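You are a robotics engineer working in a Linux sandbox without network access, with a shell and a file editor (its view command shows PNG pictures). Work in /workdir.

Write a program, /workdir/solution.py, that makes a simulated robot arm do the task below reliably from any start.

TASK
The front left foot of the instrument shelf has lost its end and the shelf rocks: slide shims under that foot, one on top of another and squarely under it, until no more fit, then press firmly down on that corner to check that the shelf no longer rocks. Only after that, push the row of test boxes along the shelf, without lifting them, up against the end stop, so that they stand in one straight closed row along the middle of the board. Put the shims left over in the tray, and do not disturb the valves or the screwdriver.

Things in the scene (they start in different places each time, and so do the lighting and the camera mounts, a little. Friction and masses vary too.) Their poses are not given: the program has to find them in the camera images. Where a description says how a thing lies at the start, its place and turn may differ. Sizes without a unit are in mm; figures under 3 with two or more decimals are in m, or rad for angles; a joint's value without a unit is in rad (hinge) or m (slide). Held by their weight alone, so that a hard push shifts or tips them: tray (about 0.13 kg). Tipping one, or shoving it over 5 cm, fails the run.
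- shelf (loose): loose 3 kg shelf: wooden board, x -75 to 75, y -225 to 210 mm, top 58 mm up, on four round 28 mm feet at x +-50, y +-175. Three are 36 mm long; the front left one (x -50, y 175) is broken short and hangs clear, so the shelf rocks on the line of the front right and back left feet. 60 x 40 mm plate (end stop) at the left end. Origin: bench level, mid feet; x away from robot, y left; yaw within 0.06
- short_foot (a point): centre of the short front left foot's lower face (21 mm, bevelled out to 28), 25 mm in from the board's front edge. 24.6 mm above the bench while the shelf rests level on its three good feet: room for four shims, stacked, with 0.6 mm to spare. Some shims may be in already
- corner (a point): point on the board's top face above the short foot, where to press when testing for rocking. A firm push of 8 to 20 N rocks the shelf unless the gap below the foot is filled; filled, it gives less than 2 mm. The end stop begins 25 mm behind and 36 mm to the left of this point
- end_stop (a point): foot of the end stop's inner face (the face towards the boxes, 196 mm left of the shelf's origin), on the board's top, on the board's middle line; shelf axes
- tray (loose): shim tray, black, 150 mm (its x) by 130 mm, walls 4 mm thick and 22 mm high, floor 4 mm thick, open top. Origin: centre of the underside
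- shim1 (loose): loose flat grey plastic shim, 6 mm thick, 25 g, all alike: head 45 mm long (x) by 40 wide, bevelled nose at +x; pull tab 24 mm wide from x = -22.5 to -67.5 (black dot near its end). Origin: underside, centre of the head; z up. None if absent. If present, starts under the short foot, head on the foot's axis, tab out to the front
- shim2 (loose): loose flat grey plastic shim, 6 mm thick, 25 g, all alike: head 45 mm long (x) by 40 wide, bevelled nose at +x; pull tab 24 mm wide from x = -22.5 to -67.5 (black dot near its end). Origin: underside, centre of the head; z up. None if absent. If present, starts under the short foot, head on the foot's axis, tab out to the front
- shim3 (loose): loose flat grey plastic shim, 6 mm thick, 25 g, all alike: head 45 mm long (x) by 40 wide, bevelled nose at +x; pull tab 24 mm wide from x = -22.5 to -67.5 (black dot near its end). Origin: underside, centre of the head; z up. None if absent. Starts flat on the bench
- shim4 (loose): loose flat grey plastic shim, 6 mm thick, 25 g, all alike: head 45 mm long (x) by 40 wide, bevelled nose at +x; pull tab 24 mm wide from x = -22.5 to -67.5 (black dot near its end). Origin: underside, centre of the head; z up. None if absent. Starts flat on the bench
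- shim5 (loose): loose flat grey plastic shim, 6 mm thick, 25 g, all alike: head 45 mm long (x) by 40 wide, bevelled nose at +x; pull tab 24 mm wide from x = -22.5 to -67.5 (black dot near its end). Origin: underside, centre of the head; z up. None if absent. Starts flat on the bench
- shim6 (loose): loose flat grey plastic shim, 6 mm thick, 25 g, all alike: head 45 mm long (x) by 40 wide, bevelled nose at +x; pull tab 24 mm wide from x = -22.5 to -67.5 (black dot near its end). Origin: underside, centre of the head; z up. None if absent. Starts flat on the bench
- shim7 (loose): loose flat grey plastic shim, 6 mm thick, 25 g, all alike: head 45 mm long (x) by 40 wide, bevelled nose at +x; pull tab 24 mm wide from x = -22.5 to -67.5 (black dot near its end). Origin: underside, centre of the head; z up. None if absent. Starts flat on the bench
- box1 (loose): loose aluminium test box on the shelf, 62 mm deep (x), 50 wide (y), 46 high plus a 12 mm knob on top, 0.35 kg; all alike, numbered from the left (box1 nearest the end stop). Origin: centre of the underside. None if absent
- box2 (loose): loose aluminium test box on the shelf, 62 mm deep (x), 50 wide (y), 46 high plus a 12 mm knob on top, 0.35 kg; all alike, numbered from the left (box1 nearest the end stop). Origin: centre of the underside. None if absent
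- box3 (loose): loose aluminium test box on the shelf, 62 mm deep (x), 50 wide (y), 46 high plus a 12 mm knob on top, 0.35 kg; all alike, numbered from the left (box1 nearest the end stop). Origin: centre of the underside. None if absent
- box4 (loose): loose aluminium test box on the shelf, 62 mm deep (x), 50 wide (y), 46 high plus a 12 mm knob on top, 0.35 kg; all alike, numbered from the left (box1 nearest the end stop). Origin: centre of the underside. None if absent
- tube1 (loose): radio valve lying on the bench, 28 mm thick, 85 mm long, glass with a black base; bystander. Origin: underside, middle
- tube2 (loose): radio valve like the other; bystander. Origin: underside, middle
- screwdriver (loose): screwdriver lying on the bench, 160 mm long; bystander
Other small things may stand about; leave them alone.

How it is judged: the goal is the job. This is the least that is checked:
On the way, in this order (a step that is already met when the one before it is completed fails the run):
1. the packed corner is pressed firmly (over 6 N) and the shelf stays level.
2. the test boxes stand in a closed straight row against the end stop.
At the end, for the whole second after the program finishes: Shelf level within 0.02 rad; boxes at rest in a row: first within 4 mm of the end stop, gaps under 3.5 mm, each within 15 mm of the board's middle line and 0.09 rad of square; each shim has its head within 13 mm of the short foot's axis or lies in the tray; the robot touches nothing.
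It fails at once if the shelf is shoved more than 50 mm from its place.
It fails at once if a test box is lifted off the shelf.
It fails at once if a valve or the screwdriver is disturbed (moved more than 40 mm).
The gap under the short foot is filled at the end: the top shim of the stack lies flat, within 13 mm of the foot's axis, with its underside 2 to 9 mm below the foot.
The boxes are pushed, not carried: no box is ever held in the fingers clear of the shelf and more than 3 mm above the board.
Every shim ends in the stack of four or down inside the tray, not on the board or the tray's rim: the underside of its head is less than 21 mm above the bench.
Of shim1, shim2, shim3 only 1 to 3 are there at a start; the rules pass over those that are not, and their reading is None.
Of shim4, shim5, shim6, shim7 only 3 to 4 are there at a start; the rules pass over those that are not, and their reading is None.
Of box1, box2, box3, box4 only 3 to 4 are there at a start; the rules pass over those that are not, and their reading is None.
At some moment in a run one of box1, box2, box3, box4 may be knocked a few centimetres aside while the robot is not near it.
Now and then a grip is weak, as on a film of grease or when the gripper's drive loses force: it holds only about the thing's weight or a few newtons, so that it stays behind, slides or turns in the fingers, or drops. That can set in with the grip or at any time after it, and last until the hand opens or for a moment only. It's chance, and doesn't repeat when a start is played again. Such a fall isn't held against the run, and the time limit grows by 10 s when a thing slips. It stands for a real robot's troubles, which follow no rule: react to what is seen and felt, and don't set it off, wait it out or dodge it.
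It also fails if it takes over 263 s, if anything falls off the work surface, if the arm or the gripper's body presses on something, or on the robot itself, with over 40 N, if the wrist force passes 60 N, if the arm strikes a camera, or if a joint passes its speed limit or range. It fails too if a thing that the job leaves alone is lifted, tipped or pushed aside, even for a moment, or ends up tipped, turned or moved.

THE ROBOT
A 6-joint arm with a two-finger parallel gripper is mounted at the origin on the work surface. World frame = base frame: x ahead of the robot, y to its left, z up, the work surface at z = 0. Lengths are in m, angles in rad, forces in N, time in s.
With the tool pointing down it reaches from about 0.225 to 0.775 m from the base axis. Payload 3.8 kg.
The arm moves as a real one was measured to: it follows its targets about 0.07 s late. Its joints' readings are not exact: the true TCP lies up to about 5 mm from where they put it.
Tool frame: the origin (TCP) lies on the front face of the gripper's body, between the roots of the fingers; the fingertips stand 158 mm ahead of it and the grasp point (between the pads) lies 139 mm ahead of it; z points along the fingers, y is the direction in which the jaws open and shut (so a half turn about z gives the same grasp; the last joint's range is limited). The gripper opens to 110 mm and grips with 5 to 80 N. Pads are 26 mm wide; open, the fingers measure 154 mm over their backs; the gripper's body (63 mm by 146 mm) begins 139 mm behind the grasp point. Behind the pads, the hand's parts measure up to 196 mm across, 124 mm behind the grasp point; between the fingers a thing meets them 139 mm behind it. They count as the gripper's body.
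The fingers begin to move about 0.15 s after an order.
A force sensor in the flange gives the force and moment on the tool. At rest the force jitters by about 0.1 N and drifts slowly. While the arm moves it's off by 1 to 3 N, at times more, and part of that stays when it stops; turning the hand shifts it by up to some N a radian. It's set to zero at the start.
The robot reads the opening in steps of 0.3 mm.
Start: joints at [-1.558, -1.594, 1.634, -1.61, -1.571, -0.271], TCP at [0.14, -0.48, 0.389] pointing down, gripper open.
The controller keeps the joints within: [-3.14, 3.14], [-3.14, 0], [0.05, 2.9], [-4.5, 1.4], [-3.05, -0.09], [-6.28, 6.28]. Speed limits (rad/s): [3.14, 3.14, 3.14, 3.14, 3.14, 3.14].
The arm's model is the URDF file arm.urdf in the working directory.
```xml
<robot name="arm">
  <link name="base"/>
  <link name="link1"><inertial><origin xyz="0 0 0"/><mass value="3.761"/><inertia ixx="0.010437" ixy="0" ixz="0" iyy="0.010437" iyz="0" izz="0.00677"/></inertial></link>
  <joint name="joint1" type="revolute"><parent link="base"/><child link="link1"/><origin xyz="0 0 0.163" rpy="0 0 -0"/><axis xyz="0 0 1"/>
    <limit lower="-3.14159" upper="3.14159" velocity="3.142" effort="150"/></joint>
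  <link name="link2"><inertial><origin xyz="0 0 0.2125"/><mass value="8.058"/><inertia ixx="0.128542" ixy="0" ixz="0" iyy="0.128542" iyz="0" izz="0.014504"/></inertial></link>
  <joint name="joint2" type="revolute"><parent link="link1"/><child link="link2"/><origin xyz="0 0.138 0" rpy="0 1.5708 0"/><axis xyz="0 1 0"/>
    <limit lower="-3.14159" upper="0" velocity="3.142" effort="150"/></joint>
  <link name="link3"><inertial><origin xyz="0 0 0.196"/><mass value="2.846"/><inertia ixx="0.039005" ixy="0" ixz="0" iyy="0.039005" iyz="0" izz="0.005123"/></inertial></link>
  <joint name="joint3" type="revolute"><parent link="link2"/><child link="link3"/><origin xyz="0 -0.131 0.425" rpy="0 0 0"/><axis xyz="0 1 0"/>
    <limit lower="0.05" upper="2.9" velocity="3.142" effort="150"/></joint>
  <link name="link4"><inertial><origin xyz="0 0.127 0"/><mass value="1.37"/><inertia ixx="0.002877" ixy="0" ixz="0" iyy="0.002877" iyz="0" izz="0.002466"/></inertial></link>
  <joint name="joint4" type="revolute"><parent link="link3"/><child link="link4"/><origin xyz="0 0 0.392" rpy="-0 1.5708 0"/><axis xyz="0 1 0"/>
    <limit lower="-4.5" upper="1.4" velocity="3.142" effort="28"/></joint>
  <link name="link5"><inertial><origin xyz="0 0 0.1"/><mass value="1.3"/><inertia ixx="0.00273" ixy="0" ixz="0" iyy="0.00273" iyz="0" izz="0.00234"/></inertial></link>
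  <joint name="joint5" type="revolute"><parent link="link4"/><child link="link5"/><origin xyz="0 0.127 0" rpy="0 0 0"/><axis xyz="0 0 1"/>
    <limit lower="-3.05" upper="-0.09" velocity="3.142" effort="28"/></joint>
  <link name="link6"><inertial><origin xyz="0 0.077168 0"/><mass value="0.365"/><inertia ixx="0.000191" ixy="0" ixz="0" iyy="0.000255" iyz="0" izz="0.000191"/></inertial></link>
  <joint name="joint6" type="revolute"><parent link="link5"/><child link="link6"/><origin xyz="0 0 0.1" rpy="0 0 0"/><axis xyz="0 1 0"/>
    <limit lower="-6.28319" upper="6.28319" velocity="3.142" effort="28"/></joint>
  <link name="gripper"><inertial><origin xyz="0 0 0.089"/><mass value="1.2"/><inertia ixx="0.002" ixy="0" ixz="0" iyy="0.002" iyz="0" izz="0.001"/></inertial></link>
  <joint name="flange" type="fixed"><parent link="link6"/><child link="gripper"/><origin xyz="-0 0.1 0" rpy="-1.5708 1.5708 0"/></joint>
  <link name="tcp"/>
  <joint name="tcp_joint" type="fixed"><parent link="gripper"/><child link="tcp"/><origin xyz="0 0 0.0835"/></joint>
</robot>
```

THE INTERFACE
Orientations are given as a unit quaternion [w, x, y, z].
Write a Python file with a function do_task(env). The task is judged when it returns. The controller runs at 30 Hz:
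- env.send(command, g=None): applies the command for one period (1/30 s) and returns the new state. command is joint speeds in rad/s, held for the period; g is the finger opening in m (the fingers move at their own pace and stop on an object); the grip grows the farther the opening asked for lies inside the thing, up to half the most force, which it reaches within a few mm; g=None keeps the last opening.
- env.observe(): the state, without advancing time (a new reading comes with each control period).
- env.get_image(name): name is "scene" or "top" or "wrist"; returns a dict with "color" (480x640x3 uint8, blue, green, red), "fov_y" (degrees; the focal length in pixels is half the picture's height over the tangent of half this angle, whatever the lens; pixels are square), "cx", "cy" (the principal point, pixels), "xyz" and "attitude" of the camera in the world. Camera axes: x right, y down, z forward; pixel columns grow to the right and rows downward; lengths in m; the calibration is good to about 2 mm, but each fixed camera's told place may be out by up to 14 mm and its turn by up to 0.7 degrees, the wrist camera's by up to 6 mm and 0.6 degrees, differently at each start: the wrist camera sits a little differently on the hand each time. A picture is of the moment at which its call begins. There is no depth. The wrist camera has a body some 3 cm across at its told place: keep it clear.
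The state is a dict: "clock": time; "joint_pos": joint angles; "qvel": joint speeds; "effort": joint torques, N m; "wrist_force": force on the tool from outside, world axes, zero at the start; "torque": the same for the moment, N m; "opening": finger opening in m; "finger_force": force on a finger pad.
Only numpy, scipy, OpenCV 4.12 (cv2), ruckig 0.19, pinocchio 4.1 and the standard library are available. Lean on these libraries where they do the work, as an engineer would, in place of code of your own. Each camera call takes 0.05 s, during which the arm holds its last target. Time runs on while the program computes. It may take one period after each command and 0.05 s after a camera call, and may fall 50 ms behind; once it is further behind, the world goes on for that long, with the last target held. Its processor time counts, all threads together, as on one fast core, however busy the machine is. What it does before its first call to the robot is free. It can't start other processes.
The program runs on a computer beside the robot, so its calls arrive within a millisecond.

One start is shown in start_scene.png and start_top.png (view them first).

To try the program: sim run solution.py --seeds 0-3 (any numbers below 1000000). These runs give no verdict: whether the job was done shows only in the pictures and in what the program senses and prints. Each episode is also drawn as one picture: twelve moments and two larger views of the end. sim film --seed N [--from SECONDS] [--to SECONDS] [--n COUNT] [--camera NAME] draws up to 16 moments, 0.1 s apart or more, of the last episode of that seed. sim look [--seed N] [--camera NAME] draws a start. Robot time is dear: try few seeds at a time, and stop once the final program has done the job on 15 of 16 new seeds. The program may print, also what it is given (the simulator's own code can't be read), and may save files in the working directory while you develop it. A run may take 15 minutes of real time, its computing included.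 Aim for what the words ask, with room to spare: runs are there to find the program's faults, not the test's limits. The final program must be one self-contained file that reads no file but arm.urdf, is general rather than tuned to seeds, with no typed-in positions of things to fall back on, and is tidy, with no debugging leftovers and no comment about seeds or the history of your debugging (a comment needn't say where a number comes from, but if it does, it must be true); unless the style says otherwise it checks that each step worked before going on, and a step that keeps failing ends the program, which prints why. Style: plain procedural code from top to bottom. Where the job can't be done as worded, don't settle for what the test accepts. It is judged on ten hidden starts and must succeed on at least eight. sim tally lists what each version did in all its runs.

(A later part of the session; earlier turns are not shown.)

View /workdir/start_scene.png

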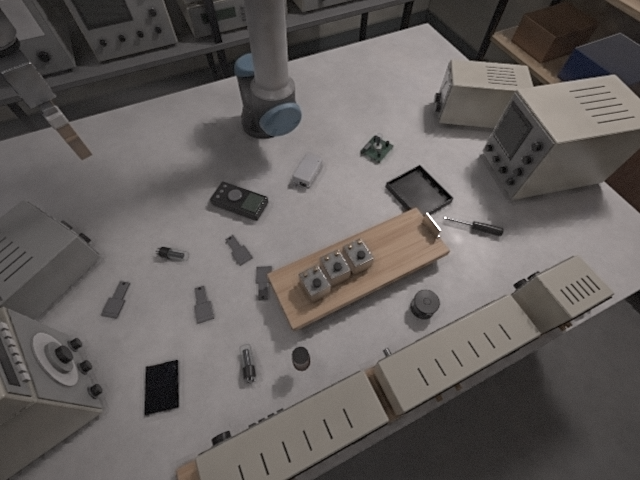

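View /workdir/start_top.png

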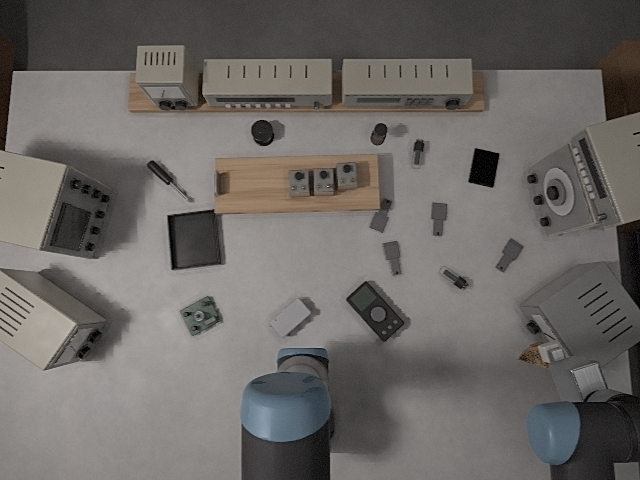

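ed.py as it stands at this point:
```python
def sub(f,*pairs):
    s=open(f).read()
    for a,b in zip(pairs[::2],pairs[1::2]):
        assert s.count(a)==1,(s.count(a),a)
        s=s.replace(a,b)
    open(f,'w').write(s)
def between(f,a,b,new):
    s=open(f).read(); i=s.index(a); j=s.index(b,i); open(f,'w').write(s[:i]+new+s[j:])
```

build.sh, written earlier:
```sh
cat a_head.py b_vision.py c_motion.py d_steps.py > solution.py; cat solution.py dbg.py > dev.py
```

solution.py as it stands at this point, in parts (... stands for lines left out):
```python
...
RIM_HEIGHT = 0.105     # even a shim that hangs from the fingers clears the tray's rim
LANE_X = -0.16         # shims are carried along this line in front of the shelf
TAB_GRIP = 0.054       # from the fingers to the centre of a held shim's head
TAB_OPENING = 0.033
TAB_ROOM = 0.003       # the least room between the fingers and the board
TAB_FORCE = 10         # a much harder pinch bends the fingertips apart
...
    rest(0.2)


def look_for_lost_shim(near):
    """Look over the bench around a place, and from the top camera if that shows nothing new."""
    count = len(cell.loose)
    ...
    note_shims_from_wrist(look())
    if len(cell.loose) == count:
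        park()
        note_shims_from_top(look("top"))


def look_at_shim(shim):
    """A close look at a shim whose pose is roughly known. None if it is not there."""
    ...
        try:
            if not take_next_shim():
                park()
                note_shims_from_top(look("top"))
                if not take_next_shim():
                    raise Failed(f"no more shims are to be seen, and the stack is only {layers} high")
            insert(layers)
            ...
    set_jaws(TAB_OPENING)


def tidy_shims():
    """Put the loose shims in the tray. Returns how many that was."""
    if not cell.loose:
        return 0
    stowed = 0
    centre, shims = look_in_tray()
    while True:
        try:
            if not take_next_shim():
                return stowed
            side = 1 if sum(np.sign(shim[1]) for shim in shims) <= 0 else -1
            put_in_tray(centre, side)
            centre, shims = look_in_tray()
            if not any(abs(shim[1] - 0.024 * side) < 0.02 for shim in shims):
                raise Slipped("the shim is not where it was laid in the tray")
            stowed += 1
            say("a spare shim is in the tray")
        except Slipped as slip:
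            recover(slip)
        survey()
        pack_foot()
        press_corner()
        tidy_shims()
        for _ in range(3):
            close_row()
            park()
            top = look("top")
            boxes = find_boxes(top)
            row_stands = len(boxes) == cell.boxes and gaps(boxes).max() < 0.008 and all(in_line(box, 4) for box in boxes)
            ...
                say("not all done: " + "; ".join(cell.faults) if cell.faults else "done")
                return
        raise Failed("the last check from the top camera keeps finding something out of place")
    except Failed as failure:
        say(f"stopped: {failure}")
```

```bash
cd /workdir; python3 - <<'EOF'
from ed import *
between('d_steps.py','        tidy_shims()\n        for _','    except Failed','''        tidy_shims()
        note_shims_from_top(view_from_top())
        tidy_shims()
        close_row()
        say("not all done: " + "; ".join(cell.faults) if cell.faults else "done")
''')
between('d_steps.py','def park','def look_for_lost','''def view_from_top():
    """A picture from the top camera, with the arm back at its start and out of the way."""
    move(at_height(arm.pose, arm.home[2]))
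    move(arm.home)
    return look("top")


''')
sub('d_steps.py','''        park()
        note_shims_from_top(look("top"))


''','''        note_shims_from_top(view_from_top())


''','''                park()
                note_shims_from_top(look("top"))
''','''                note_shims_from_top(view_from_top())
''','''    """Put the loose shims in the tray. Returns how many that was."""
    if not cell.loose:
        return 0
    stowed = 0
''','''    """Put the loose shims in the tray."""
    if not cell.loose:
        return
''','return stowed','return','            stowed += 1\n','')
sub('a_head.py','TAB_OPENING = 0.033','TAB_OPENING = 0.031')
import glob,pickle,numpy as np
for f in sorted(glob.glob('data/rec_*')):
    L=np.array(pickle.load(open(f,'rb'))['log']); g=(L[:,13]>.0205)&(L[:,13]<.022)
    for seg in np.split(np.arange(len(L)),np.nonzero(np.diff(g))[0]+1):
        if g[seg[0]] and len(seg)>12:
            s=L[seg[9:]]
            if s[:,12].min()<8 or s[:,12].max()>25: print(f,'t %.1f-%.1f force %.1f..%.1f open %.1f..%.1f'%(s[0,0],s[-1,0],s[:,12].min(),s[:,12].max(),s[:,11].min()*1e3,s[:,11].max()*1e3))
EOF
sh build.sh; awk 'length>120' solution.py; python3 -m pyflakes solution.py; wc -l solution.py; cat solution.py | sed -n '1,330p'
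```

```bash
cd /workdir; sed -n '/---- motion/,/^def drag_clear/p;/^def recover/,$p' solution.py
```

```text
data/rec_2870_-343.pkl t 19.5-23.9 force 7.9..10.8 open 21.8..22.1
data/rec_2870_-343.pkl t 34.6-40.6 force 7.3..10.4 open 21.8..22.1
data/rec_2937_-452.pkl t 20.4-24.4 force 6.9..10.4 open 21.8..22.1
data/rec_2937_-452.pkl t 33.8-39.7 force 7.4..10.7 open 21.8..22.1
data/rec_2937_-452.pkl t 49.2-54.6 force 7.0..10.5 open 21.8..22.1
data/rec_2937_-452.pkl t 72.4-79.9 force 7.6..11.1 open 21.8..22.1
data/rec_2937_-452.pkl t 96.0-103.1 force 6.9..10.9 open 21.8..22.1
data/rec_2961_-597.pkl t 21.9-23.1 force 6.8..10.5 open 21.8..22.1
data/rec_2961_-597.pkl t 39.8-41.5 force 6.7..10.7 open 21.8..22.1
data/rec_2961_-597.pkl t 58.4-61.4 force 7.0..10.7 open 21.8..22.1
data/rec_2961_-597.pkl t 62.1-65.6 force 6.0..8.8 open 21.8..21.8
data/rec_2961_-597.pkl t 72.3-75.7 force 7.2..10.6 open 21.8..22.1
data/rec_2961_-597.pkl t 87.7-93.7 force 6.4..10.6 open 21.8..22.1
data/rec_2961_-597.pkl t 112.1-113.5 force 6.4..10.5 open 21.8..22.1
data/rec_2961_-597.pkl t 114.2-121.4 force 5.8..7.5 open 21.8..21.8
data/rec_2961_-597.pkl t 128.1-133.4 force 7.2..10.5 open 21.8..22.1
data/rec_2995_-591.pkl t 20.5-24.2 force 6.5..10.6 open 21.8..22.1
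data/rec_2995_-591.pkl t 33.6-39.2 force 6.9..10.5 open 21.8..22.1
data/rec_2995_-591.pkl t 48.8-54.6 force 6.6..10.6 open 21.8..22.1
data/rec_2995_-591.pkl t 88.2-94.7 force 6.9..11.1 open 21.8..22.1
data/rec_3006_-262.pkl t 21.3-25.4 force 6.5..10.6 open 21.8..22.1
data/rec_3006_-262.pkl t 37.6-43.8 force 7.1..10.5 open 21.8..22.1
data/rec_3006_-262.pkl t 55.8-61.5 force 6.7..10.5 open 21.8..22.1
data/rec_3006_-262.pkl t 79.9-89.9 force 7.5..11.1 open 21.8..22.1
data/rec_3011_-250.pkl t 20.9-21.1 force 7.1..10.7 open 21.8..22.1
data/rec_3011_-250.pkl t 28.0-29.9 force 7.2..10.7 open 21.8..22.1
data/rec_3011_-250.pkl t 47.0-50.5 force 7.4..11.0 open 21.8..22.1
data/rec_3011_-250.pkl t 56.7-57.9 force 7.2..10.5 open 21.8..22.1
data/rec_3011_-250.pkl t 67.4-73.0 force 6.5..10.6 open 21.8..22.1
data/rec_3011_-250.pkl t 84.8-90.9 force 6.5..10.4 open 21.8..22.1
data/rec_3011_-250.pkl t 109.0-116.4 force 7.0..10.9 open 21.8..22.1
data/rec_3018_-437.pkl t 21.4-25.6 force 7.1..10.7 open 21.8..22.1
data/rec_3018_-437.pkl t 37.7-42.8 force 7.0..10.5 open 21.8..22.1
data/rec_3018_-437.pkl t 54.7-61.1 force 7.5..10.8 open 21.8..22.1
data/rec_3018_-437.pkl t 79.5-91.4 force 7.4..11.0 open 21.8..22.1
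data/rec_3036_-544.pkl t 20.0-23.8 force 7.0..10.6 open 21.8..22.1
data/rec_3036_-544.pkl t 36.0-42.0 force 7.8..10.8 open 21.8..22.1
data/rec_3036_-544.pkl t 59.5-69.7 force 6.8..10.9 open 21.8..22.1
data/rec_3036_-544.pkl t 76.7-87.1 force 6.4..10.9 open 21.8..22.1
data/rec_3036_-544.pkl t 94.2-103.8 force 7.8..10.9 open 21.8..22.1
data/rec_3054_-211.pkl t 20.0-23.8 force 7.5..10.6 open 21.8..22.1
data/rec_3054_-211.pkl t 34.5-40.7 force 6.7..10.6 open 21.8..22.1
data/rec_3054_-211.pkl t 50.6-56.6 force 7.4..10.6 open 21.8..22.1
data/rec_3065_-293.pkl t 21.4-22.8 force 6.7..10.6 open 21.8..22.1
data/rec_3065_-293.pkl t 30.1-33.1 force 7.0..10.7 open 21.8..22.1
data/rec_3065_-293.pkl t 40.1-40.8 force 6.5..10.5 open 21.8..22.1
data/rec_3065_-293.pkl t 51.4-56.9 force 7.2..10.4 open 21.8..22.1
data/rec_3065_-293.pkl t 68.9-74.6 force 6.4..10.6 open 21.8..22.1
data/rec_3065_-293.pkl t 92.9-96.5 force 6.5..10.5 open 21.8..22.1
data/rec_3065_-293.pkl t 104.8-109.2 force 6.8..11.4 open 21.8..22.1
data/rec_3065_-293.pkl t 116.8-118.7 force 6.5..10.7 open 21.8..22.1
data/rec_3065_-293.pkl t 119.3-119.4 force 0.0..0.0 open 21.8..21.8
data/rec_3065_-293.pkl t 126.0-133.1 force 6.3..10.9 open 21.8..22.1
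data/rec_3092_-414.pkl t 22.0-28.8 force 6.2..10.4 open 21.8..22.1
data/rec_3092_-414.pkl t 40.5-45.8 force 6.5..10.7 open 21.8..22.1
data/rec_3092_-414.pkl t 63.7-73.3 force 7.4..11.1 open 21.8..22.1
data/rec_3092_-414.pkl t 80.6-91.7 force 6.6..11.1 open 21.8..22.1
data/rec_3185_-671.pkl t 21.0-24.9 force 7.8..10.8 open 21.8..22.1
data/rec_3185_-671.pkl t 37.6-44.8 force 6.7..10.5 open 21.8..22.1
data/rec_3185_-671.pkl t 62.9-72.6 force 6.9..10.9 open 21.8..22.1
data/rec_3185_-671.pkl t 80.2-90.9 force 6.9..11.0 open 21.8..22.1
data/rec_3186_-385.pkl t 20.4-25.0 force 7.1..10.6 open 21.8..22.1
data/rec_3186_-385.pkl t 34.6-39.6 force 7.1..10.5 open 21.8..22.1
data/rec_3186_-385.pkl t 49.2-54.5 force 6.4..10.5 open 21.8..22.1
data/rec_3186_-385.pkl t 72.3-78.9 force 7.6..11.2 open 21.8..22.1
data/rec_3186_-385.pkl t 95.5-102.1 force 7.2..10.9 open 21.8..22.1
data/rec_3224_-393.pkl t 21.2-25.2 force 6.4..10.6 open 21.8..22.1
data/rec_3224_-393.pkl t 37.8-45.2 force 6.5..10.6 open 21.8..22.1
data/rec_3224_-393.pkl t 63.3-72.4 force 6.6..11.0 open 21.8..22.1
data/rec_3224_-393.pkl t 79.9-91.2 force 6.9..11.0 open 21.8..22.1
data/rec_3224_-393.pkl t 98.7-109.6 force 6.9..11.0 open 21.8..22.1
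data/rec_3227_-200.pkl t 21.7-26.8 force 7.5..10.8 open 21.8..22.1
data/rec_3227_-200.pkl t 36.6-42.0 force 7.7..22.4 open 21.8..22.1
data/rec_3227_-200.pkl t 52.1-58.5 force 7.7..10.7 open 21.8..22.1
data/rec_3227_-200.pkl t 85.1-92.0 force 6.4..10.8 open 21.8..22.1
1146 solution.py
"""Pack the shelf's short foot with shims, test it, tidy the spare shims and close up the boxes.

A hand pose is (x, y, z, heading): the point midway between the fingertips, with the fingers
pointing down, and the direction in which the wrist camera stands off from them.
A thing's pose is (x, y, z, yaw) of its origin. Units: m, rad, N, s.
"""
from types import SimpleNamespace

import cv2
import numpy as np
import pinocchio as pin
from ruckig import InputParameter, Ruckig, Trajectory
from scipy.ndimage import map_coordinates, maximum_filter
from scipy.optimize import least_squares
from scipy.spatial.distance import cdist
from scipy.spatial.transform import Rotation

cv2.setNumThreads(1)

# The robot.
DT = 1 / 30
MODEL = pin.buildModelFromUrdf("arm.urdf")
DATA = MODEL.createData()
TCP = MODEL.getFrameId("tcp")
FINGER_LENGTH = 0.158
FINGER_HALF_WIDTH = 0.013
REACH = 0.775
JOINT_SPEED = 2.4
WIDE_OPEN = 0.11

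# The shelf, in its own frame.
BOARD_LOW = np.array([-0.075, -0.225, 0.036])
BOARD_HIGH = np.array([0.075, 0.210, 0.058])
BOARD_TOP = BOARD_HIGH[2]
FOOT = np.array([-0.050, 0.175, 0.0])
FOOT_GAP = 0.0246
CORNER = np.array([-0.055, 0.160, BOARD_TOP])
END_STOP_Y = 0.196

# The loose things.
SHIM_THICKNESS = 0.006
TAB_WIDTH = 0.024
SHIM_CORNERS = np.array([(22.5, -20), (22.5, 20), (-22.5, 20), (-22.5, 12), (-67.5, 12),
                         (-67.5, -12), (-22.5, -12), (-22.5, -20)]) / 1000
BOX_DEPTH, BOX_WIDTH = 0.062, 0.050
TRAY_FLOOR = 0.004
FEWEST_BOXES = FEWEST_LOOSE_SHIMS = 3

# How the job is done.
SAFE_HEIGHT = 0.135    # fingertips clear the boxes' knobs
SURVEY_HEIGHT = 0.22
CARRY_HEIGHT = 0.055   # low, so that a dropped shim lands flat and near by
RIM_HEIGHT = 0.105     # even a shim that hangs from the fingers clears the tray's rim
LANE_X = -0.16         # shims are carried along this line in front of the shelf
TAB_GRIP = 0.054       # from the fingers to the centre of a held shim's head
TAB_OPENING = 0.031
TAB_ROOM = 0.003       # the least room between the fingers and the board
TAB_FORCE = 10         # a much harder pinch bends the fingertips apart
TIP_CLEARANCE = 0.0007
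LANDING = 0.040        # a shim is laid on the stack this far short of the foot's axis
PRESS_FORCE = 12
ROW_FORCE = 11
MOST_SLIPS = 6
WORKSPACE, WORKSPACE_REACH = np.array([0.5, 0, 0, 0]), (0.275, 0.65)  # what the arm reaches ahead of it
UP, DOWN = np.array([0, 0, 1.0, 0]), np.array([0, 0, -1.0, 0])
ANY_YAW = np.arange(-30, 30) * np.pi / 30

arm = SimpleNamespace(env=None, state=None, q=None, pose=None, home=None, camera=None, grip=WIDE_OPEN)
cell = SimpleNamespace(shelf=None, mounts=None, tray=None, clutter=None, loose=None, bench=None,
                       boxes=0, slips=0, faults=None)


class Failed(Exception):
    """A step that could not be done; the message says why."""


class Slipped(Exception):
    """The shim being handled is not where it should be; the message says how that showed."""


def say(text):
    print(f"[{arm.state['clock']:5.1f} s] {text}")


# ---------------------------------------------------------------- geometry

def turn(yaw):
    c, s = np.cos(yaw), np.sin(yaw)
    return np.array([[c, -s, 0], [s, c, 0], [0, 0, 1]])


def wrap(angle):
    return (angle + np.pi) % (2 * np.pi) - np.pi


def to_world(frame, points):
    return np.asarray(points, float) @ turn(frame[3]).T + frame[:3]


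def to_local(frame, points):
    return (np.asarray(points, float) - frame[:3]) @ turn(frame[3])


def offset(frame, x=0.0, y=0.0, z=0.0, yaw=0.0):
    """The world pose of a pose given in `frame`."""
    return np.r_[to_world(frame, [x, y, z]), frame[3] + yaw]


def relative(frame, pose):
    """A world pose expressed in `frame`."""
    return np.r_[to_local(frame, pose[:3]), wrap(pose[3] - frame[3])]


def distance(a, b):
    return np.hypot(a[0] - b[0], a[1] - b[1])


def polygon_edges(corners, z, spacing):
    """Points along an anticlockwise polygon, as rows of (x, y, z, outward normal)."""
    rows = []
    for a, b in zip(corners, np.roll(corners, -1, axis=0)):
        length = np.linalg.norm(b - a)
        count = max(2, round(length / spacing))
        normal = np.array([b[1] - a[1], a[0] - b[0], 0]) / length
        rows += [np.r_[a + (b - a) * (k + 0.5) / count, z, normal] for k in range(count)]
    return np.array(rows)


def rectangle(low, high):
    return np.array([(high[0], low[1]), (high[0], high[1]), (low[0], high[1]), (low[0], low[1])])


def circle_edges(x, y, z, radius, count):
    a = np.arange(count) * 2 * np.pi / count
    return np.c_[x + radius * np.cos(a), y + radius * np.sin(a), z + 0 * a, np.cos(a), np.sin(a), 0 * a]


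def outline(height, edges, plain):
    """What a thing looks like from above: its edges, and spots on its top face that have none."""
    edges = np.vstack(edges)
    return SimpleNamespace(height=height, points=edges[:, :3], normals=edges[:, 3:],
                           lengthwise=abs(edges[:, 4]) > 0.7,
                           plain=np.array([(x, y, height) for x, y in plain]))


SHIM = outline(SHIM_THICKNESS,
               [polygon_edges(SHIM_CORNERS, SHIM_THICKNESS, 0.006),
                circle_edges(-0.0625, 0, SHIM_THICKNESS, 0.004, 8)],
               [(x, y) for x in (-0.012, 0.003) for y in (-0.01, 0, 0.01)]
               + [(-0.032, 0), (-0.04, 0), (-0.048, 0)])
SHIM_FACE = np.array([(x, y, SHIM_THICKNESS) for x in np.arange(-0.0175, 0.02, 0.005)
                      for y in np.arange(-0.015, 0.02, 0.005)]
                     + [(x, y, SHIM_THICKNESS) for x in np.arange(-0.0575, -0.02, 0.005) for y in (-0.006, 0, 0.006)])
BOX = outline(0.046,
              [polygon_edges(rectangle((-0.0305, -0.0245), (0.0305, 0.0245)), 0.046, 0.006),
               circle_edges(0.012, 0, 0.058, 0.0095, 12),
               circle_edges(-0.019, 0.013, 0.056, 0.004, 6),
               circle_edges(-0.019, -0.013, 0.056, 0.004, 6)],
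              [(-0.019, 0), (0.0, 0.018), (0.0, -0.018), (0.023, 0.018), (0.023, -0.018)])
TRAY = outline(0.022,
               [polygon_edges(rectangle((-0.075, -0.065), (0.075, 0.065)), 0.022, 0.012)],
               [(x, y) for x in (-0.04, 0, 0.04) for y in (-0.03, 0.03)])
BOARD_EDGES = polygon_edges(rectangle(BOARD_LOW, BOARD_HIGH), BOARD_TOP, 0.006)
BOARD_EDGES = BOARD_EDGES[(BOARD_EDGES[:, 4] < 0.5) | (abs(BOARD_EDGES[:, 0]) > 0.042)]  # end stop
BOARD_CORNERS = np.array([(x, y, z) for x, y in rectangle(BOARD_LOW, BOARD_HIGH)
                          for z in (BOARD_LOW[2], BOARD_TOP)])


# ---------------------------------------------------------------- vision

def make_view(name, picture, hand, opening):
    """A picture with its camera model, its edge images and a mask of what hides the scene."""
    colour = cv2.GaussianBlur(picture["color"].astype(np.float32), (0, 0), 0.8)
    blue, green, red = cv2.split(colour)
    total = blue + green + red + 30
    brightness = np.log(total)
    tint = (red - blue) / total
    view = SimpleNamespace(
        name=name, focal=240 / np.tan(np.radians(picture["fov_y"]) / 2),
        centre=np.array([picture["cx"], picture["cy"]]),
        told=(np.array(picture["xyz"]), Rotation.from_quat(np.roll(picture["attitude"], -1)).as_matrix()),
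        total=total, blue=-tint, hand=np.zeros(total.shape, np.uint8),
        wood=(tint - np.percentile(tint[::8, ::8], 30)) * total / np.median(total[::8, ::8]),
        du=cv2.Sobel(brightness, -1, 1, 0, scale=1 / 8), dv=cv2.Sobel(brightness, -1, 0, 1, scale=1 / 8))
    set_mount(view, cell.mounts[name])
    if name == "wrist":
        view.hand[350:] = 1
        for side in (-1, 1):
            finger = [(x, side * (opening / 2 + y), z) for x in (-0.016, 0.016)
                      for y, z in ((-0.003, -0.002), (0.006, -0.002), (-0.003, 0.14), (0.045, 0.08), (0.06, 0.14))]
            fill_hull(view.hand, project(view, to_world(hand, finger)))
        view.du[view.hand > 0] = view.dv[view.hand > 0] = 0
    return view


def set_mount(view, error):
    """Place the camera where it is told to be, corrected by a shift and a turn in its own axes."""
    place, axes = view.told
    view.place = place + axes @ error[:3]
    view.axes = axes @ cv2.Rodrigues(error[3:])[0]


def project(view, points):
    local = (points - view.place) @ view.axes
    return local[..., :2] / np.maximum(local[..., 2:], 0.01) * view.focal + view.centre


def back_project(view, pixels, z):
    rays = np.c_[(pixels - view.centre) / view.focal, np.ones(len(pixels))] @ view.axes.T
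    return view.place + rays * (z - view.place[2]) / rays[:, 2:]


def sample(image, pixels, outside=0):
    return map_coordinates(image, [pixels[..., 1], pixels[..., 0]], order=1, cval=outside, output=np.float32)


def fill_hull(mask, pixels):
    cv2.fillConvexPoly(mask, cv2.convexHull(np.round(pixels).astype(np.int32)), 1)


def behind_board(view, thing):
    """Mask of the pixels in which the board may hide part of a thing. Only a shim can lie under it."""
    mask = np.zeros_like(view.hand)
    if thing is SHIM:
        fill_hull(mask, project(view, to_world(cell.shelf, BOARD_CORNERS)))
    return cv2.dilate(mask, np.ones((7, 7), np.uint8))


def edge_strength(du, dv, nu, nv):
    """0 to 1: how clearly the picture has an edge across the direction (nu, nv)."""
    clear = np.maximum(abs(du * nu + dv * nv) - abs(du * nv - dv * nu), 0)
    return clear / (clear + 0.03)


def busyness(du, dv):
    size = np.hypot(du, dv)
    return size / (size + 0.03)


def fit_score(thing, lengthwise, crosswise, marks, count):
    """0 to 1, from the summed edge strengths at `count` outline points and the busyness of the plain spots.

    Edges in one direction only, such as a shadow's, score nothing."""
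    both_ways = np.minimum(np.minimum(lengthwise, crosswise) / 2, 1)
    return both_ways * 1.2 * (lengthwise + crosswise - 2 * marks) / (count + 0.2 * len(thing.points))


def search(view, thing, frame, reach, yaws, step, least):
    """Likely poses of a thing within +-reach (x, y) of `frame`, best first."""
    margin = int(np.linalg.norm(thing.points[:, :2], axis=1).max() / step) + 3
    nx, ny = (int(r / step) for r in reach)
    i, j = np.mgrid[-nx - margin:nx + margin + 1, -ny - margin:ny + margin + 1]
    pixels = project(view, to_world(frame, np.dstack([i * step, j * step, thing.height + 0 * i])))
    u, v = cv2.split(pixels.astype(np.float32))
    seen = 1 - cv2.remap(behind_board(view, thing), u, v, cv2.INTER_NEAREST).astype(np.float32)
    du, dv = (cv2.remap(image, u, v, cv2.INTER_LINEAR) * seen for image in (view.du, view.dv))
    (ux, uy), (vx, vy) = np.gradient(u), np.gradient(v)
    gx = (du * ux + dv * vx) / (np.hypot(ux, vx) + 1e-6)
    gy = (du * uy + dv * vy) / (np.hypot(uy, vy) + 1e-6)
    kernel = np.ones((2, 2), np.uint8)
    strength = [cv2.dilate(edge_strength(gx, gy, float(np.cos(a)), float(np.sin(a))), kernel)
                for a in np.arange(16) * np.pi / 16]
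    busy = cv2.erode(busyness(gx, gy), kernel)

    def shifted(image, point):
        a, b = np.round(point[:2] / step).astype(int) + margin
        return image[a:a + 2 * nx + 1, b:b + 2 * ny + 1]

    best = np.zeros((2 * nx + 1, 2 * ny + 1), np.float32)
    best_yaw = np.zeros_like(best)
    for yaw in yaws:
        crosswise, lengthwise, marks, count = np.zeros((4, *best.shape), np.float32)
        normals = thing.normals @ turn(yaw).T
        bins = np.round(np.arctan2(normals[:, 1], normals[:, 0]) * 16 / np.pi).astype(int) % 16
        for point, direction, is_lengthwise in zip(thing.points @ turn(yaw).T, bins, thing.lengthwise):
            total = lengthwise if is_lengthwise else crosswise
            total += shifted(strength[direction], point)
            count += shifted(seen, point)
        for point in thing.plain @ turn(yaw).T:
            marks += shifted(busy, point)
        score = fit_score(thing, lengthwise, crosswise, marks, count)
        best_yaw[score > best] = yaw
        best = np.maximum(best, score)
    peaks = np.argwhere((best == maximum_filter(best, int(0.016 / step))) & (best > least))
    peaks = sorted(peaks, key=lambda peak: -best[tuple(peak)])
    return [offset(frame, (a - nx) * step, (b - ny) * step, 0, best_yaw[a, b]) for a, b in peaks]


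def refine(view, thing, pose, free_height=False, hidden=None):
    """The pose nearby at which the thing's outline fits the picture best, from ever finer grids of poses.

    Also gives the fit's score, and its support: the share of the unhidden outline that lies on an edge."""
    hidden = behind_board(view, thing) if hidden is None else hidden
    seen, plain = (sample(hidden, project(view, to_world(pose, points))) == 0
                   for points in (thing.points, thing.plain))
    points = np.vstack([thing.points[seen], thing.plain[plain]])
    count, lengthwise = seen.sum(), thing.lengthwise[seen]
    along = np.cross([0, 0, 1], thing.normals[seen])
    tangent = (project(view, to_world(pose, points[:count] + 0.001 * along))
               - project(view, to_world(pose, points[:count])))
    tu, tv = (tangent / np.linalg.norm(tangent, axis=1, keepdims=True)).T
    pixel = np.linalg.norm(view.place - pose[:3]) / view.focal

    for step, n in ((pixel, 4), (pixel / 3, 2)):
        ticks = np.arange(-n, n + 1) * step
        heights = ticks[::2] * 3 if free_height else [0]
        shifts = np.stack(np.meshgrid(ticks, ticks, heights), axis=-1).reshape(-1, 1, 3)
        yaws = pose[3] + ticks / 0.04
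        pixels = project(view, np.array([points @ turn(yaw).T for yaw in yaws])[:, None] + pose[:3] + shifts)
        du, dv = sample(view.du, pixels), sample(view.dv, pixels)
        edges = edge_strength(du[..., :count], dv[..., :count], -tv, tu)
        scores = fit_score(thing, edges[..., lengthwise].sum(axis=-1), edges[..., ~lengthwise].sum(axis=-1),
                           busyness(du[..., count:], dv[..., count:]).sum(axis=-1), count)
        i, j = np.unravel_index(scores.argmax(), scores.shape)
        pose = np.r_[pose[:3] + shifts[j, 0], yaws[i]]
    return SimpleNamespace(pose=pose, score=scores[i, j], support=(edges[i, j] > 0.25).sum() / (count + 1))


def find(view, thing, frame, reach, yaws, step, score, support, most=12):
    """Fits of a thing in a region with at least this score and support, best first."""
    fits = [refine(view, thing, pose) for pose in search(view, thing, frame, reach, yaws, step, 0.7 * score)[:most]]
    return sorted((fit for fit in fits if fit.score > score and fit.support > support), key=lambda fit: -fit.score)


def find_shims(view, frame, reach, step, score, support, most, yaws=ANY_YAW):
    """Fits of distinct shims, each with the points of its face that are in sight.

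    A weak fit passes only if it is largely under the board and bluer than the bench, which a shadow is not."""
    hidden = behind_board(view, SHIM)
    bench = np.median(view.blue[::4, ::4][(view.wood[::4, ::4] < 0.02) & (view.hand[::4, ::4] == 0)])
```

```text
# ---------------------------------------------------------------- motion

def hand_pose(q):
    pin.framesForwardKinematics(MODEL, DATA, q)
    tool = DATA.oMf[TCP]
    axes = tool.rotation
    return np.r_[tool.translation + FINGER_LENGTH * axes[:, 2], np.arctan2(-axes[1, 0], -axes[0, 0])]


def joints_for(pose, q):
    """Inverse kinematics by Newton's method, starting from q."""
    goal = pin.SE3(turn(pose[3]) * [-1, 1, -1], pose[:3] + [0, 0, FINGER_LENGTH])
    for _ in range(20):
        pin.framesForwardKinematics(MODEL, DATA, q)
        error = pin.log(DATA.oMf[TCP].actInv(goal)).vector
        if abs(error).max() < 1e-6:
            return q
        q = q + np.linalg.solve(pin.computeFrameJacobian(MODEL, DATA, q, TCP), error)
    raise Failed(f"the hand cannot reach {np.round(pose, 3)}")


def tick(pose):
    """One control period, with the arm's target set to a pose close to the last one."""
    q = joints_for(pose, arm.q)
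    arm.state = arm.env.send((q - arm.q) / DT, arm.grip)
    arm.q, arm.pose = q, np.array(pose, float)


def hand_now():
    """Where the hand is, as opposed to where it has been sent."""
    return np.r_[hand_pose(arm.state["joint_pos"])[:3], arm.pose[3]]


def rest(seconds):
    """Hold still, and return the wrist force at the end."""
    forces = []
    for _ in range(round(seconds / DT)):
        tick(arm.pose)
        forces.append(arm.state["wrist_force"])
    return np.mean(forces[-3:], axis=0)


def move(goal, speed=0.6, acceleration=1.8, limit=None, until=lambda: False):
    """Move in a straight line.

    Stops short, and returns False, if resisted by more than `limit` newtons or once `until()` is true."""
    start, way = arm.pose, goal - arm.pose
    length = max(np.linalg.norm(way[:3]), 0.22 * abs(way[3]), 1e-5)
    path = [arm.q]
    for k in range(1, 13):
        path.append(joints_for(start + way * k / 12, path[-1]))
    steepest = abs(np.diff(path, axis=0)).max() * 12 / length + 1e-6
    plan, profile = InputParameter(1), Trajectory(1)
    plan.current_position, plan.target_position = [0.0], [length]
    plan.max_velocity = [min(speed, JOINT_SPEED / steepest)]
    plan.max_acceleration, plan.max_jerk = [acceleration], [10 * acceleration]
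    Ruckig(1).calculate(plan, profile)
    zero = arm.state["wrist_force"]
    for k in range(1, int(profile.duration / DT) + 2):
        tick(start + way * profile.at_time(min(k * DT, profile.duration))[0][0] / length)
        if until() or limit and (zero - arm.state["wrist_force"]) @ way[:3] / length > limit:
            back_off()
            return False
    return True


def back_off():
    """Take the arm's target back to where the hand is, which relieves whatever it presses on."""
    start, way = arm.pose, hand_now() - arm.pose
    periods = 1 + int(np.linalg.norm(way) / 0.003)
    for k in range(1, periods + 1):
        tick(start + way * k / periods)


def at_height(pose, z):
    return np.r_[pose[:2], z, pose[3]]


def travel(goal, opening):
    """Go to a pose at or above the safe height. The jaws change only once the fingers are up there."""
    if arm.pose[2] < SAFE_HEIGHT - 0.01:
        move(at_height(arm.pose, SAFE_HEIGHT))
    arm.grip = opening
    move(goal)


def lower(z):
    """Go straight down to a height at which nothing should be in the way. False if something is."""
    if arm.pose[2] > z + 0.08 and not move(at_height(arm.pose, z + 0.055), 0.3, 1.2, limit=12):
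        return False
    return move(at_height(arm.pose, z), 0.08, 0.6, limit=6)


def feel_down(depth, speed=0.009):
    """Creep down until the fingers, or what they hold, touch. Returns the height of the touch, or None."""
    zero = rest(0.2)[2]
    empty = arm.state["finger_force"] < 0.1
    goal = arm.pose[2] - depth
    while arm.pose[2] > goal:
        tick(arm.pose + DOWN * speed * DT)
        if arm.state["wrist_force"][2] - zero > (4 if empty else 2.5) or (empty and arm.state["finger_force"] > 0.2):
            back_off()
            return arm.pose[2]
    return None


def press_down(force, zero, seconds):
    """Bear down with a steady force. Returns the force reached."""
    for _ in range(round(seconds / DT)):
        shortfall = force - (arm.state["wrist_force"][2] - zero)
        tick(arm.pose + DOWN * np.clip(8e-6 * shortfall, -2e-4, 2e-4))
    return rest(0.1)[2] - zero


def set_jaws(opening):
    """Open or close the jaws and wait until they have stopped."""
    arm.grip = opening
    rest(0.2)
    for _ in range(15):
        before = arm.state["opening"]
        rest(0.1)
        if abs(arm.state["opening"] - before) < 0.0005:
            break


def look(name="wrist"):
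    if name == "wrist":
        rest(0.2)
    return make_view(name, arm.env.get_image(name), hand_now(), arm.state["opening"])


# ---------------------------------------------------------------- finding things

def foot():
    return offset(cell.shelf, *FOOT)


def from_board(points):
    """How far world points lie outside the board, seen from above."""
    local = to_local(cell.shelf, points)
    return np.linalg.norm((local - np.clip(local, BOARD_LOW, BOARD_HIGH))[..., :2], axis=-1)


def way_out(point):
    """The level direction that leads away from the board at a point beside it or just under its edge."""
    local = to_local(cell.shelf, point)
    inset = 0 if from_board(point) > 0.001 else 0.02
    way = (local - np.clip(local, BOARD_LOW + inset, BOARD_HIGH - inset)) * [1, 1, 0] - [1e-6, 0, 0]
    return turn(cell.shelf[3]) @ way / np.linalg.norm(way)


def heading_for(yaw):
    """The same direction, in the turn of the wrist that lies around the foot's and the tray's."""
    return wrap(yaw - np.pi / 4) + np.pi / 4


def in_tray(shim):
    return (abs(to_local(cell.tray, to_world(shim, SHIM.points))[:, :2]) < (0.074, 0.064)).all()


def is_loose(fit):
    """Whether a fit may be a shim that has yet to be dealt with."""
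    behind_end_stop = len(fit.face) < 0.7 * len(SHIM_FACE) and relative(cell.shelf, fit.pose)[1] > FOOT[1]
    return (distance(fit.pose, foot()) > 0.025 and distance(fit.pose, (0, 0)) < REACH
            and not behind_end_stop and not in_tray(fit.pose))


def note_shims(fits):
    for fit in fits:
        if is_loose(fit) and not any(same_shim(fit, other) for other in cell.loose):
            cell.loose.append(fit)


def note_shims_from_top(view):
    note_shims(find_shims(view, at_height(WORKSPACE, cell.shelf[2]), WORKSPACE_REACH, 0.0025, 0.53, 0.8, 40))


def note_shims_from_wrist(view):
    reach = 0.7 * view.place[2]
    note_shims(find_shims(view, np.r_[view.place[:2], cell.shelf[2], 0], (reach, reach), 0.0022, 0.37, 0.79, 40))


def look_from(places):
    """Wrist pictures from poses given in the shelf's frame."""
    views = []
    for place in places:
        travel(offset(cell.shelf, *place), WIDE_OPEN)
        views.append(look())
    return views


def survey():
    """Calibrate both cameras on the board's outline, then find the tray, the shims and the clutter."""
    cell.mounts = {"wrist": np.zeros(6), "top": np.zeros(6)}
    top = look("top")
    cell.shelf = rough_shelf(top)
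    views = look_from([(-0.18, -0.3, SURVEY_HEIGHT, 0), (-0.03, -0.08, SURVEY_HEIGHT, -np.pi / 2),
                       (-0.09, 0, SAFE_HEIGHT, 0), (0, 0.07, SAFE_HEIGHT, np.pi / 2),
                       (-0.04, 0, SAFE_HEIGHT + 0.02, np.pi)])
    fit_board(views[1:], [0.1, 0.1, 0.003, 0.1], [0.003] * 3 + [0.005, 0.005, 0.015], (30, 10, 4))
    fit_board([top], [1e-6] * 4, [0.01] * 3 + [0.008] * 3, (14, 6, 3))
    set_mount(views[0], cell.mounts["wrist"])
    arm.camera = to_local(arm.pose, views[-1].place)
    cell.boxes = max(FEWEST_BOXES, len(find_boxes(views[2])))

    trays = find(top, TRAY, at_height(WORKSPACE, cell.shelf[2]), WORKSPACE_REACH, ANY_YAW / 2, 0.003, 0.55, 0.8)
    if not trays:
        raise Failed("the tray is not in the top camera's picture")
    cell.tray = trays[0].pose

    dark = np.argwhere(top.total < 0.5 * cv2.blur(top.total, (61, 61)))[::2, ::-1]
    dark = back_project(top, dark, 0.015)
    cell.clutter = dark[from_board(dark) > 0.02, :2]

    cell.loose = []
    for view in views[0], views[-1]:
        note_shims_from_wrist(view)
    note_shims_from_top(top)
    say(f"found the shelf, the tray, {cell.boxes} boxes and {len(cell.loose)} loose shims")
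    if len(cell.loose) < FEWEST_LOOSE_SHIMS:
        cell.faults.add("too few shims were in sight: one must lie hidden under the board")


def view_from_top():
    """A picture from the top camera, with the arm back at its start and out of the way."""
    move(at_height(arm.pose, arm.home[2]))
    move(arm.home)
    return look("top")


def look_for_lost_shim(near):
    """Look over the bench around a place, and from the top camera if that shows nothing new."""
    count = len(cell.loose)
    travel(np.r_[near[0] - 0.1, near[1], SURVEY_HEIGHT, 0], TAB_OPENING)
    note_shims_from_wrist(look())
    if len(cell.loose) == count:
        note_shims_from_top(view_from_top())


def look_at_shim(shim):
    """A close look at a shim whose pose is roughly known. None if it is not there."""
    body = to_world(shim, SHIM_FACE)
    outside = from_board(body)
    middle = np.average(body, axis=0, weights=np.minimum(outside, 0.005) + 1e-5)
    if (outside > 0).mean() > 0.7:
        viewpoint = offset(np.r_[middle[:2], SAFE_HEIGHT, heading_for(shim[3])], x=-0.07)
    else:  # stand off, so as to see in under the board
        out = way_out(middle)
        viewpoint = offset(np.r_[middle[:2], SAFE_HEIGHT, heading_for(np.arctan2(out[1], out[0]))], x=-0.025)
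    travel(viewpoint, TAB_OPENING)
    fits = find_shims(look(), np.r_[middle[:2], cell.shelf[2], 0], (0.07, 0.07), 0.0015, 0.36, 0.78, 16)
    fits = [fit for fit in fits if distance(fit.face.mean(axis=0), middle) < 0.035 and is_loose(fit)]
    if not fits:
        return None
    cell.loose = [other for other in cell.loose if not same_shim(fits[0], other)]
    return fits[0].pose


def room_around(points):
    """Distance from these world points to the nearest of the things that are to be left alone."""
    return cdist(points[:, :2], cell.clutter).min(initial=1.0)


# ---------------------------------------------------------------- handling a shim

def tab_clearance(shim):
    """The room between the board and the fingers, were they astride the shim's tab."""
    fingers = polygon_edges(rectangle((-FINGER_HALF_WIDTH, -0.043), (FINGER_HALF_WIDTH, 0.043)), 0, 0.006)
    return from_board(to_world(offset(shim, x=-TAB_GRIP), fingers[:, :3])).min()


def drag_clear(shim):
def recover(slip):
    """Empty the hand after a slip and find the shim again."""
    cell.slips += 1
    if cell.slips > MOST_SLIPS:
        raise Failed(f"handling the shims keeps going wrong: {slip}")
    say(f"{slip}: looking for it to take it again")
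    if holding():
        lay_down()
    set_jaws(TAB_OPENING)
    look_for_lost_shim(offset(arm.pose, x=TAB_GRIP / 2))


def take_next_shim():
    """Pick up the loose shim that is nearest the foot and easy to grip. False if there is none."""
    while cell.loose:
        cell.loose.sort(key=lambda fit: distance(fit.pose, foot()) + (tab_clearance(fit.pose) < TAB_ROOM))
        if pick(cell.loose.pop(0).pose):
            return True
    return False


# ---------------------------------------------------------------- packing the foot

def look_at_foot():
    """A picture of the stack's tabs, in which the shelf's pose is also measured afresh."""
    goal = offset(foot(), x=BOARD_LOW[0] - FOOT[0] - 0.003 - arm.camera[0], z=0.085)
    if distance(arm.pose, goal) < 0.12 and arm.pose[2] < goal[2]:
        move(at_height(arm.pose, CARRY_HEIGHT))
        move(goal)
    else:
        travel(at_height(goal, SAFE_HEIGHT), TAB_OPENING)
        move(goal)
    view = look()
    fit_board([view], [0.005, 0.005, 1e-6, 0.004], [1e-6] * 6, (12, 4))
    return view


def touch_bench():
    """Feel the bench's height just in front of the stack."""
    arm.grip = 0
    move(offset(foot(), x=-0.095, z=0.035))
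    height = feel_down(0.014, 0.006) if lower(cell.shelf[2] + 0.006) else None
    if height is None:
        raise Failed("the bench in front of the short foot is not where it was seen")
    cell.bench = height


def count_stack():
    """How many shims high the stack is, from where the shut fingers touch its tabs. None if not a whole number."""
    arm.grip = 0
    above = at_height(offset(foot(), x=-TAB_GRIP), cell.bench + 0.03)
    move(at_height(arm.pose, max(arm.pose[2], above[2])))
    move(above, 0.2, limit=8)
    height = feel_down(0.034, 0.018)
    move(above)
    if height is None:
        return None
    layers = (height - cell.bench) / SHIM_THICKNESS
    return round(layers) if abs(layers - round(layers)) < 0.3 else None


def grip_height(layer):
    """The fingertips' height for gripping a shim that lies on `layer` others, without catching those."""
    return cell.bench + layer * SHIM_THICKNESS + TIP_CLEARANCE


def hand_for(shim, held):
    """The hand's pose that puts a shim, held at `held` in it, at a given pose."""
    return offset(offset(shim, yaw=-held[3]), -held[0], -held[1])


def slide_home(held):
    """With the jaws astride the tab of the top shim, grip it, slide it under the foot and let go."""
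    if pinch_tab():
        move(arm.pose + UP * 0.0002)
        move(at_height(hand_for(foot(), held), arm.pose[2]), 0.03, 0.3, limit=14)
        rest(0.15)
    set_jaws(TAB_OPENING)


def insert(layer):
    """Lay the held shim on the stack of `layer` shims and slide it under the foot."""
    before = offset(foot(), x=-TAB_GRIP - 0.054)
    held = carry(before)
    landing = hand_for(offset(foot(), x=-LANDING), held)
    over = grip_height(layer) + 0.004
    if lower(over) and holding() and move(at_height(landing, over), 0.08, 0.6, limit=6) and holding():
        move(at_height(landing, grip_height(layer)), 0.015, limit=5)
        set_jaws(TAB_WIDTH + 0.003)  # lets it settle flat
        move(at_height(landing, grip_height(layer)), 0.02, limit=5)
        slide_home(held)
    elif holding():
        move(at_height(offset(before, x=-0.006), arm.pose[2]), 0.08)
        raise Slipped("the shim met something on its way to the stack")
    else:
        set_jaws(TAB_OPENING)


def square_top_shim(layer):
    """See that a shim now lies on the `layer` others, squarely under the foot, and correct it if need be."""
    for _ in range(4):
        view = look_at_foot()
        seat = offset(foot(), z=layer * SHIM_THICKNESS)
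        fits = find(view, SHIM, offset(seat, x=-0.03), (0.046, 0.025), np.arange(-8, 9) * 0.06, 0.001, 0.36, 0.7, 6)
        shim = relative(seat, fits[0].pose) if fits else None
        if shim is None or shim[0] < -0.048 or abs(shim[1]) > 0.018:
            raise Slipped("the shim is not on the stack")
        error = np.hypot(*shim[:2])
        if error < 0.004 and abs(shim[3]) < 0.07:
            if count_stack() != layer + 1:
                raise Slipped("the stack has not grown by one shim")
            say(f"shim {layer + 1} is in, {1000 * error:.1f} mm from the foot's axis, turned {shim[3]:.2f} rad")
            return
        say(f"shim {layer + 1} lies {1000 * error:.0f} mm off, turned {shim[3]:.2f} rad: gripping it again")
        grip = max(TAB_GRIP, shim[0] + 0.044)
        move(at_height(offset(fits[0].pose, x=-grip), arm.pose[2]))
        if not lower(grip_height(layer)):
            raise Slipped("the shim does not lie flat on the stack")
        slide_home([grip, 0, 0, 0])
    raise Failed(f"shim {layer + 1} will not go squarely under the foot")


def pack_foot():
    look_at_foot()
    touch_bench()
    layers = count_stack()
    if layers is None:
        raise Failed("what lies under the short foot is not a whole number of shims high")
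    say(f"shims under the foot at the start: {layers}")
    while (layers + 1) * SHIM_THICKNESS < FOOT_GAP:
        try:
            if not take_next_shim():
                note_shims_from_top(view_from_top())
                if not take_next_shim():
                    raise Failed(f"no more shims are to be seen, and the stack is only {layers} high")
            insert(layers)
            square_top_shim(layers)
            layers += 1
        except Slipped as slip:
            recover(slip)
    say(f"the stack is {layers} shims high and no more fit")


def press_corner():
    """Press firmly on the packed corner and measure how far it gives."""
    arm.grip = 0
    corner = offset(cell.shelf, *CORNER)
    move(at_height(arm.pose, cell.bench + BOARD_TOP + 0.02))
    move(at_height(corner, arm.pose[2]), 0.2)
    move(at_height(corner, cell.bench + BOARD_TOP + 0.004), 0.08, limit=6)
    zero = rest(0.2)[2]
    touch = feel_down(0.008, 0.005)
    if touch is None:
        raise Failed("the shelf's corner is lower than it should be")
    force = press_down(PRESS_FORCE, zero, 2.0)
    give = touch - hand_now()[2]
    move(arm.pose + UP * 0.02, 0.1)
    say(f"pressed the corner with {force:.1f} N: it gave {1000 * give:.1f} mm")
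    if force < 8 or give > 0.0025:  # 2 mm, and what the fingers themselves give
        raise Failed("the shelf still rocks")


# ---------------------------------------------------------------- the spare shims

def look_in_tray():
    """Measure the tray's pose afresh. Returns the hand's pose over it and the shims in it, in that frame."""
    heading = np.pi / 2 + wrap(4 * cell.tray[3]) / 4
    travel(offset(np.r_[cell.tray[:2], SAFE_HEIGHT, heading], x=-0.1), TAB_OPENING)
    view = look()
    trays = find(view, TRAY, cell.tray, (0.03, 0.03), np.arange(-8, 9) * 0.03, 0.0015, 0.3, 0.6, 4)
    if trays:
        cell.tray = trays[0].pose
    centre = np.r_[cell.tray[:3], np.pi / 2 + wrap(4 * cell.tray[3]) / 4]
    fits = find_shims(view, offset(centre, z=TRAY_FLOOR), (0.07, 0.07), 0.0015, 0.4, 0.78, 10)
    return centre, [relative(centre, fit.pose) for fit in fits if in_tray(fit.pose)]


def put_in_tray(centre, side):
    """Lay the held shim in one half of the tray."""
    goal = offset(centre, x=0.0225 - TAB_GRIP, y=0.024 * side)
    carry(in_lane(offset(goal, x=-0.125)))
    move(at_height(arm.pose, RIM_HEIGHT), 0.2, 1.0)
    if relative(cell.shelf, goal)[0] > LANE_X + 0.02:
        carry(in_lane(goal))
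    carry(goal)
    if lower(cell.shelf[2] + TRAY_FLOOR + SHIM_THICKNESS + 0.006):
        feel_down(0.018, 0.012)
    set_jaws(TAB_OPENING)


def tidy_shims():
    """Put the loose shims in the tray."""
    if not cell.loose:
        return
    centre, shims = look_in_tray()
    while True:
        try:
            if not take_next_shim():
                return
            side = 1 if sum(np.sign(shim[1]) for shim in shims) <= 0 else -1
            put_in_tray(centre, side)
            centre, shims = look_in_tray()
            if not any(abs(shim[1] - 0.024 * side) < 0.02 for shim in shims):
                raise Slipped("the shim is not where it was laid in the tray")
            say("a spare shim is in the tray")
        except Slipped as slip:
            recover(slip)


# ---------------------------------------------------------------- the boxes

def look_at_boxes():
    """The boxes' poses on the shelf, whose own pose is measured afresh in the same picture."""
    for y, z in ((0, SAFE_HEIGHT + 0.045), (0.04, SURVEY_HEIGHT)):
        travel(offset(cell.shelf, -0.005 - arm.camera[0], y, z), WIDE_OPEN)
        view = look()
        fit_board([view], [0.005, 0.005, 0.002, 0.01], [1e-6] * 6, (12, 4))
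        boxes = find_boxes(view)
        if len(boxes) >= cell.boxes:
            cell.boxes = len(boxes)
            return boxes
    raise Failed(f"only {len(boxes)} of the {cell.boxes} boxes are to be seen on the shelf")


def gaps(boxes):
    """The gap to the left of each box."""
    return -np.diff([END_STOP_Y + BOX_WIDTH / 2] + [box[1] for box in boxes]) - BOX_WIDTH


def in_line(box, slack=1):
    return abs(box[0]) < 0.003 * slack and abs(box[3]) < 0.03 * slack


def square_box(boxes, index):
    """Close the jaws until they just meet a box, and steer it over the board onto the middle line, square."""
    box, z = boxes[index], BOARD_TOP + 0.01
    sides = [END_STOP_Y + BOX_WIDTH / 2] + [other[1] for other in boxes] + [-np.inf]
    leftmost, rightmost = sides[index] - BOX_WIDTH - 0.002, sides[index + 2] + BOX_WIDTH + 0.002
    y = min(max(box[1], rightmost), leftmost) if rightmost < leftmost else (leftmost + rightmost) / 2
    travel(offset(cell.shelf, box[0], box[1], SAFE_HEIGHT, np.pi / 2 + box[3]), BOX_DEPTH + 0.024)
    if not lower(cell.shelf[2] + z):
        return
    set_jaws(BOX_DEPTH + 0.006)
    set_jaws(BOX_DEPTH - 0.0005)
    if abs(box[0]) > 0.03:  # first clear of its neighbours' corners
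        move(offset(cell.shelf, box[0], y, z, np.pi / 2), 0.05, 0.4, limit=12)
    move(offset(cell.shelf, 0, y, z, np.pi / 2), 0.05, 0.4, limit=12)
    rest(0.1)
    set_jaws(BOX_DEPTH + 0.016)


def push_row(boxes):
    """Push the last box with both fingers, and the others with it, until the row stands against the end stop."""
    z = BOARD_TOP + 0.01
    start = boxes[-1][1] - BOX_WIDTH / 2 - FINGER_HALF_WIDTH - 0.014
    end = END_STOP_Y - len(boxes) * BOX_WIDTH - FINGER_HALF_WIDTH
    travel(offset(cell.shelf, 0, start, SAFE_HEIGHT, np.pi / 2), 0.03)
    if not lower(cell.shelf[2] + z):
        return
    zero = rest(0.2)
    left = offset(cell.shelf, y=1) - cell.shelf

    def resisted():
        return (zero - arm.state["wrist_force"]) @ left[:3] > ROW_FORCE

    move(offset(cell.shelf, 0, max(start, end - 0.006), z, np.pi / 2), 0.05, 0.3, until=resisted)
    move(offset(cell.shelf, 0, end + 0.008, z, np.pi / 2), 0.005, 0.3, until=resisted)
    move(arm.pose - 0.008 * left, 0.05)


def close_row():
    for _ in range(5):
        boxes = look_at_boxes()
        say(f"boxes: gaps {np.round(1000 * gaps(boxes), 1)} mm, "
            f"off the middle line {np.round([1000 * box[0] for box in boxes], 1)} mm, "
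            f"turned {np.round([box[3] for box in boxes], 2)} rad")
        if gaps(boxes).max() < 0.0022 and all(in_line(box, 1.7) for box in boxes):
            return
        for index in range(len(boxes)):
            if not in_line(boxes[index]):
                square_box(boxes, index)
                if not in_line(boxes[index], 5):  # so large a move may have shifted its neighbours
                    boxes = look_at_boxes()
        push_row(boxes)
    raise Failed("the boxes will not stand in a closed straight row")


# ---------------------------------------------------------------- the job

def do_task(env):
    arm.env, arm.state, arm.grip = env, env.observe(), WIDE_OPEN
    arm.q = np.array(arm.state["joint_pos"])
    arm.pose = arm.home = hand_pose(arm.q)
    cell.slips, cell.faults = 0, set()
    try:
        survey()
        pack_foot()
        press_corner()
        tidy_shims()
        note_shims_from_top(view_from_top())
        tidy_shims()
        close_row()
        say("not all done: " + "; ".join(cell.faults) if cell.faults else "done")
    except Failed as failure:
        say(f"stopped: {failure}")
```

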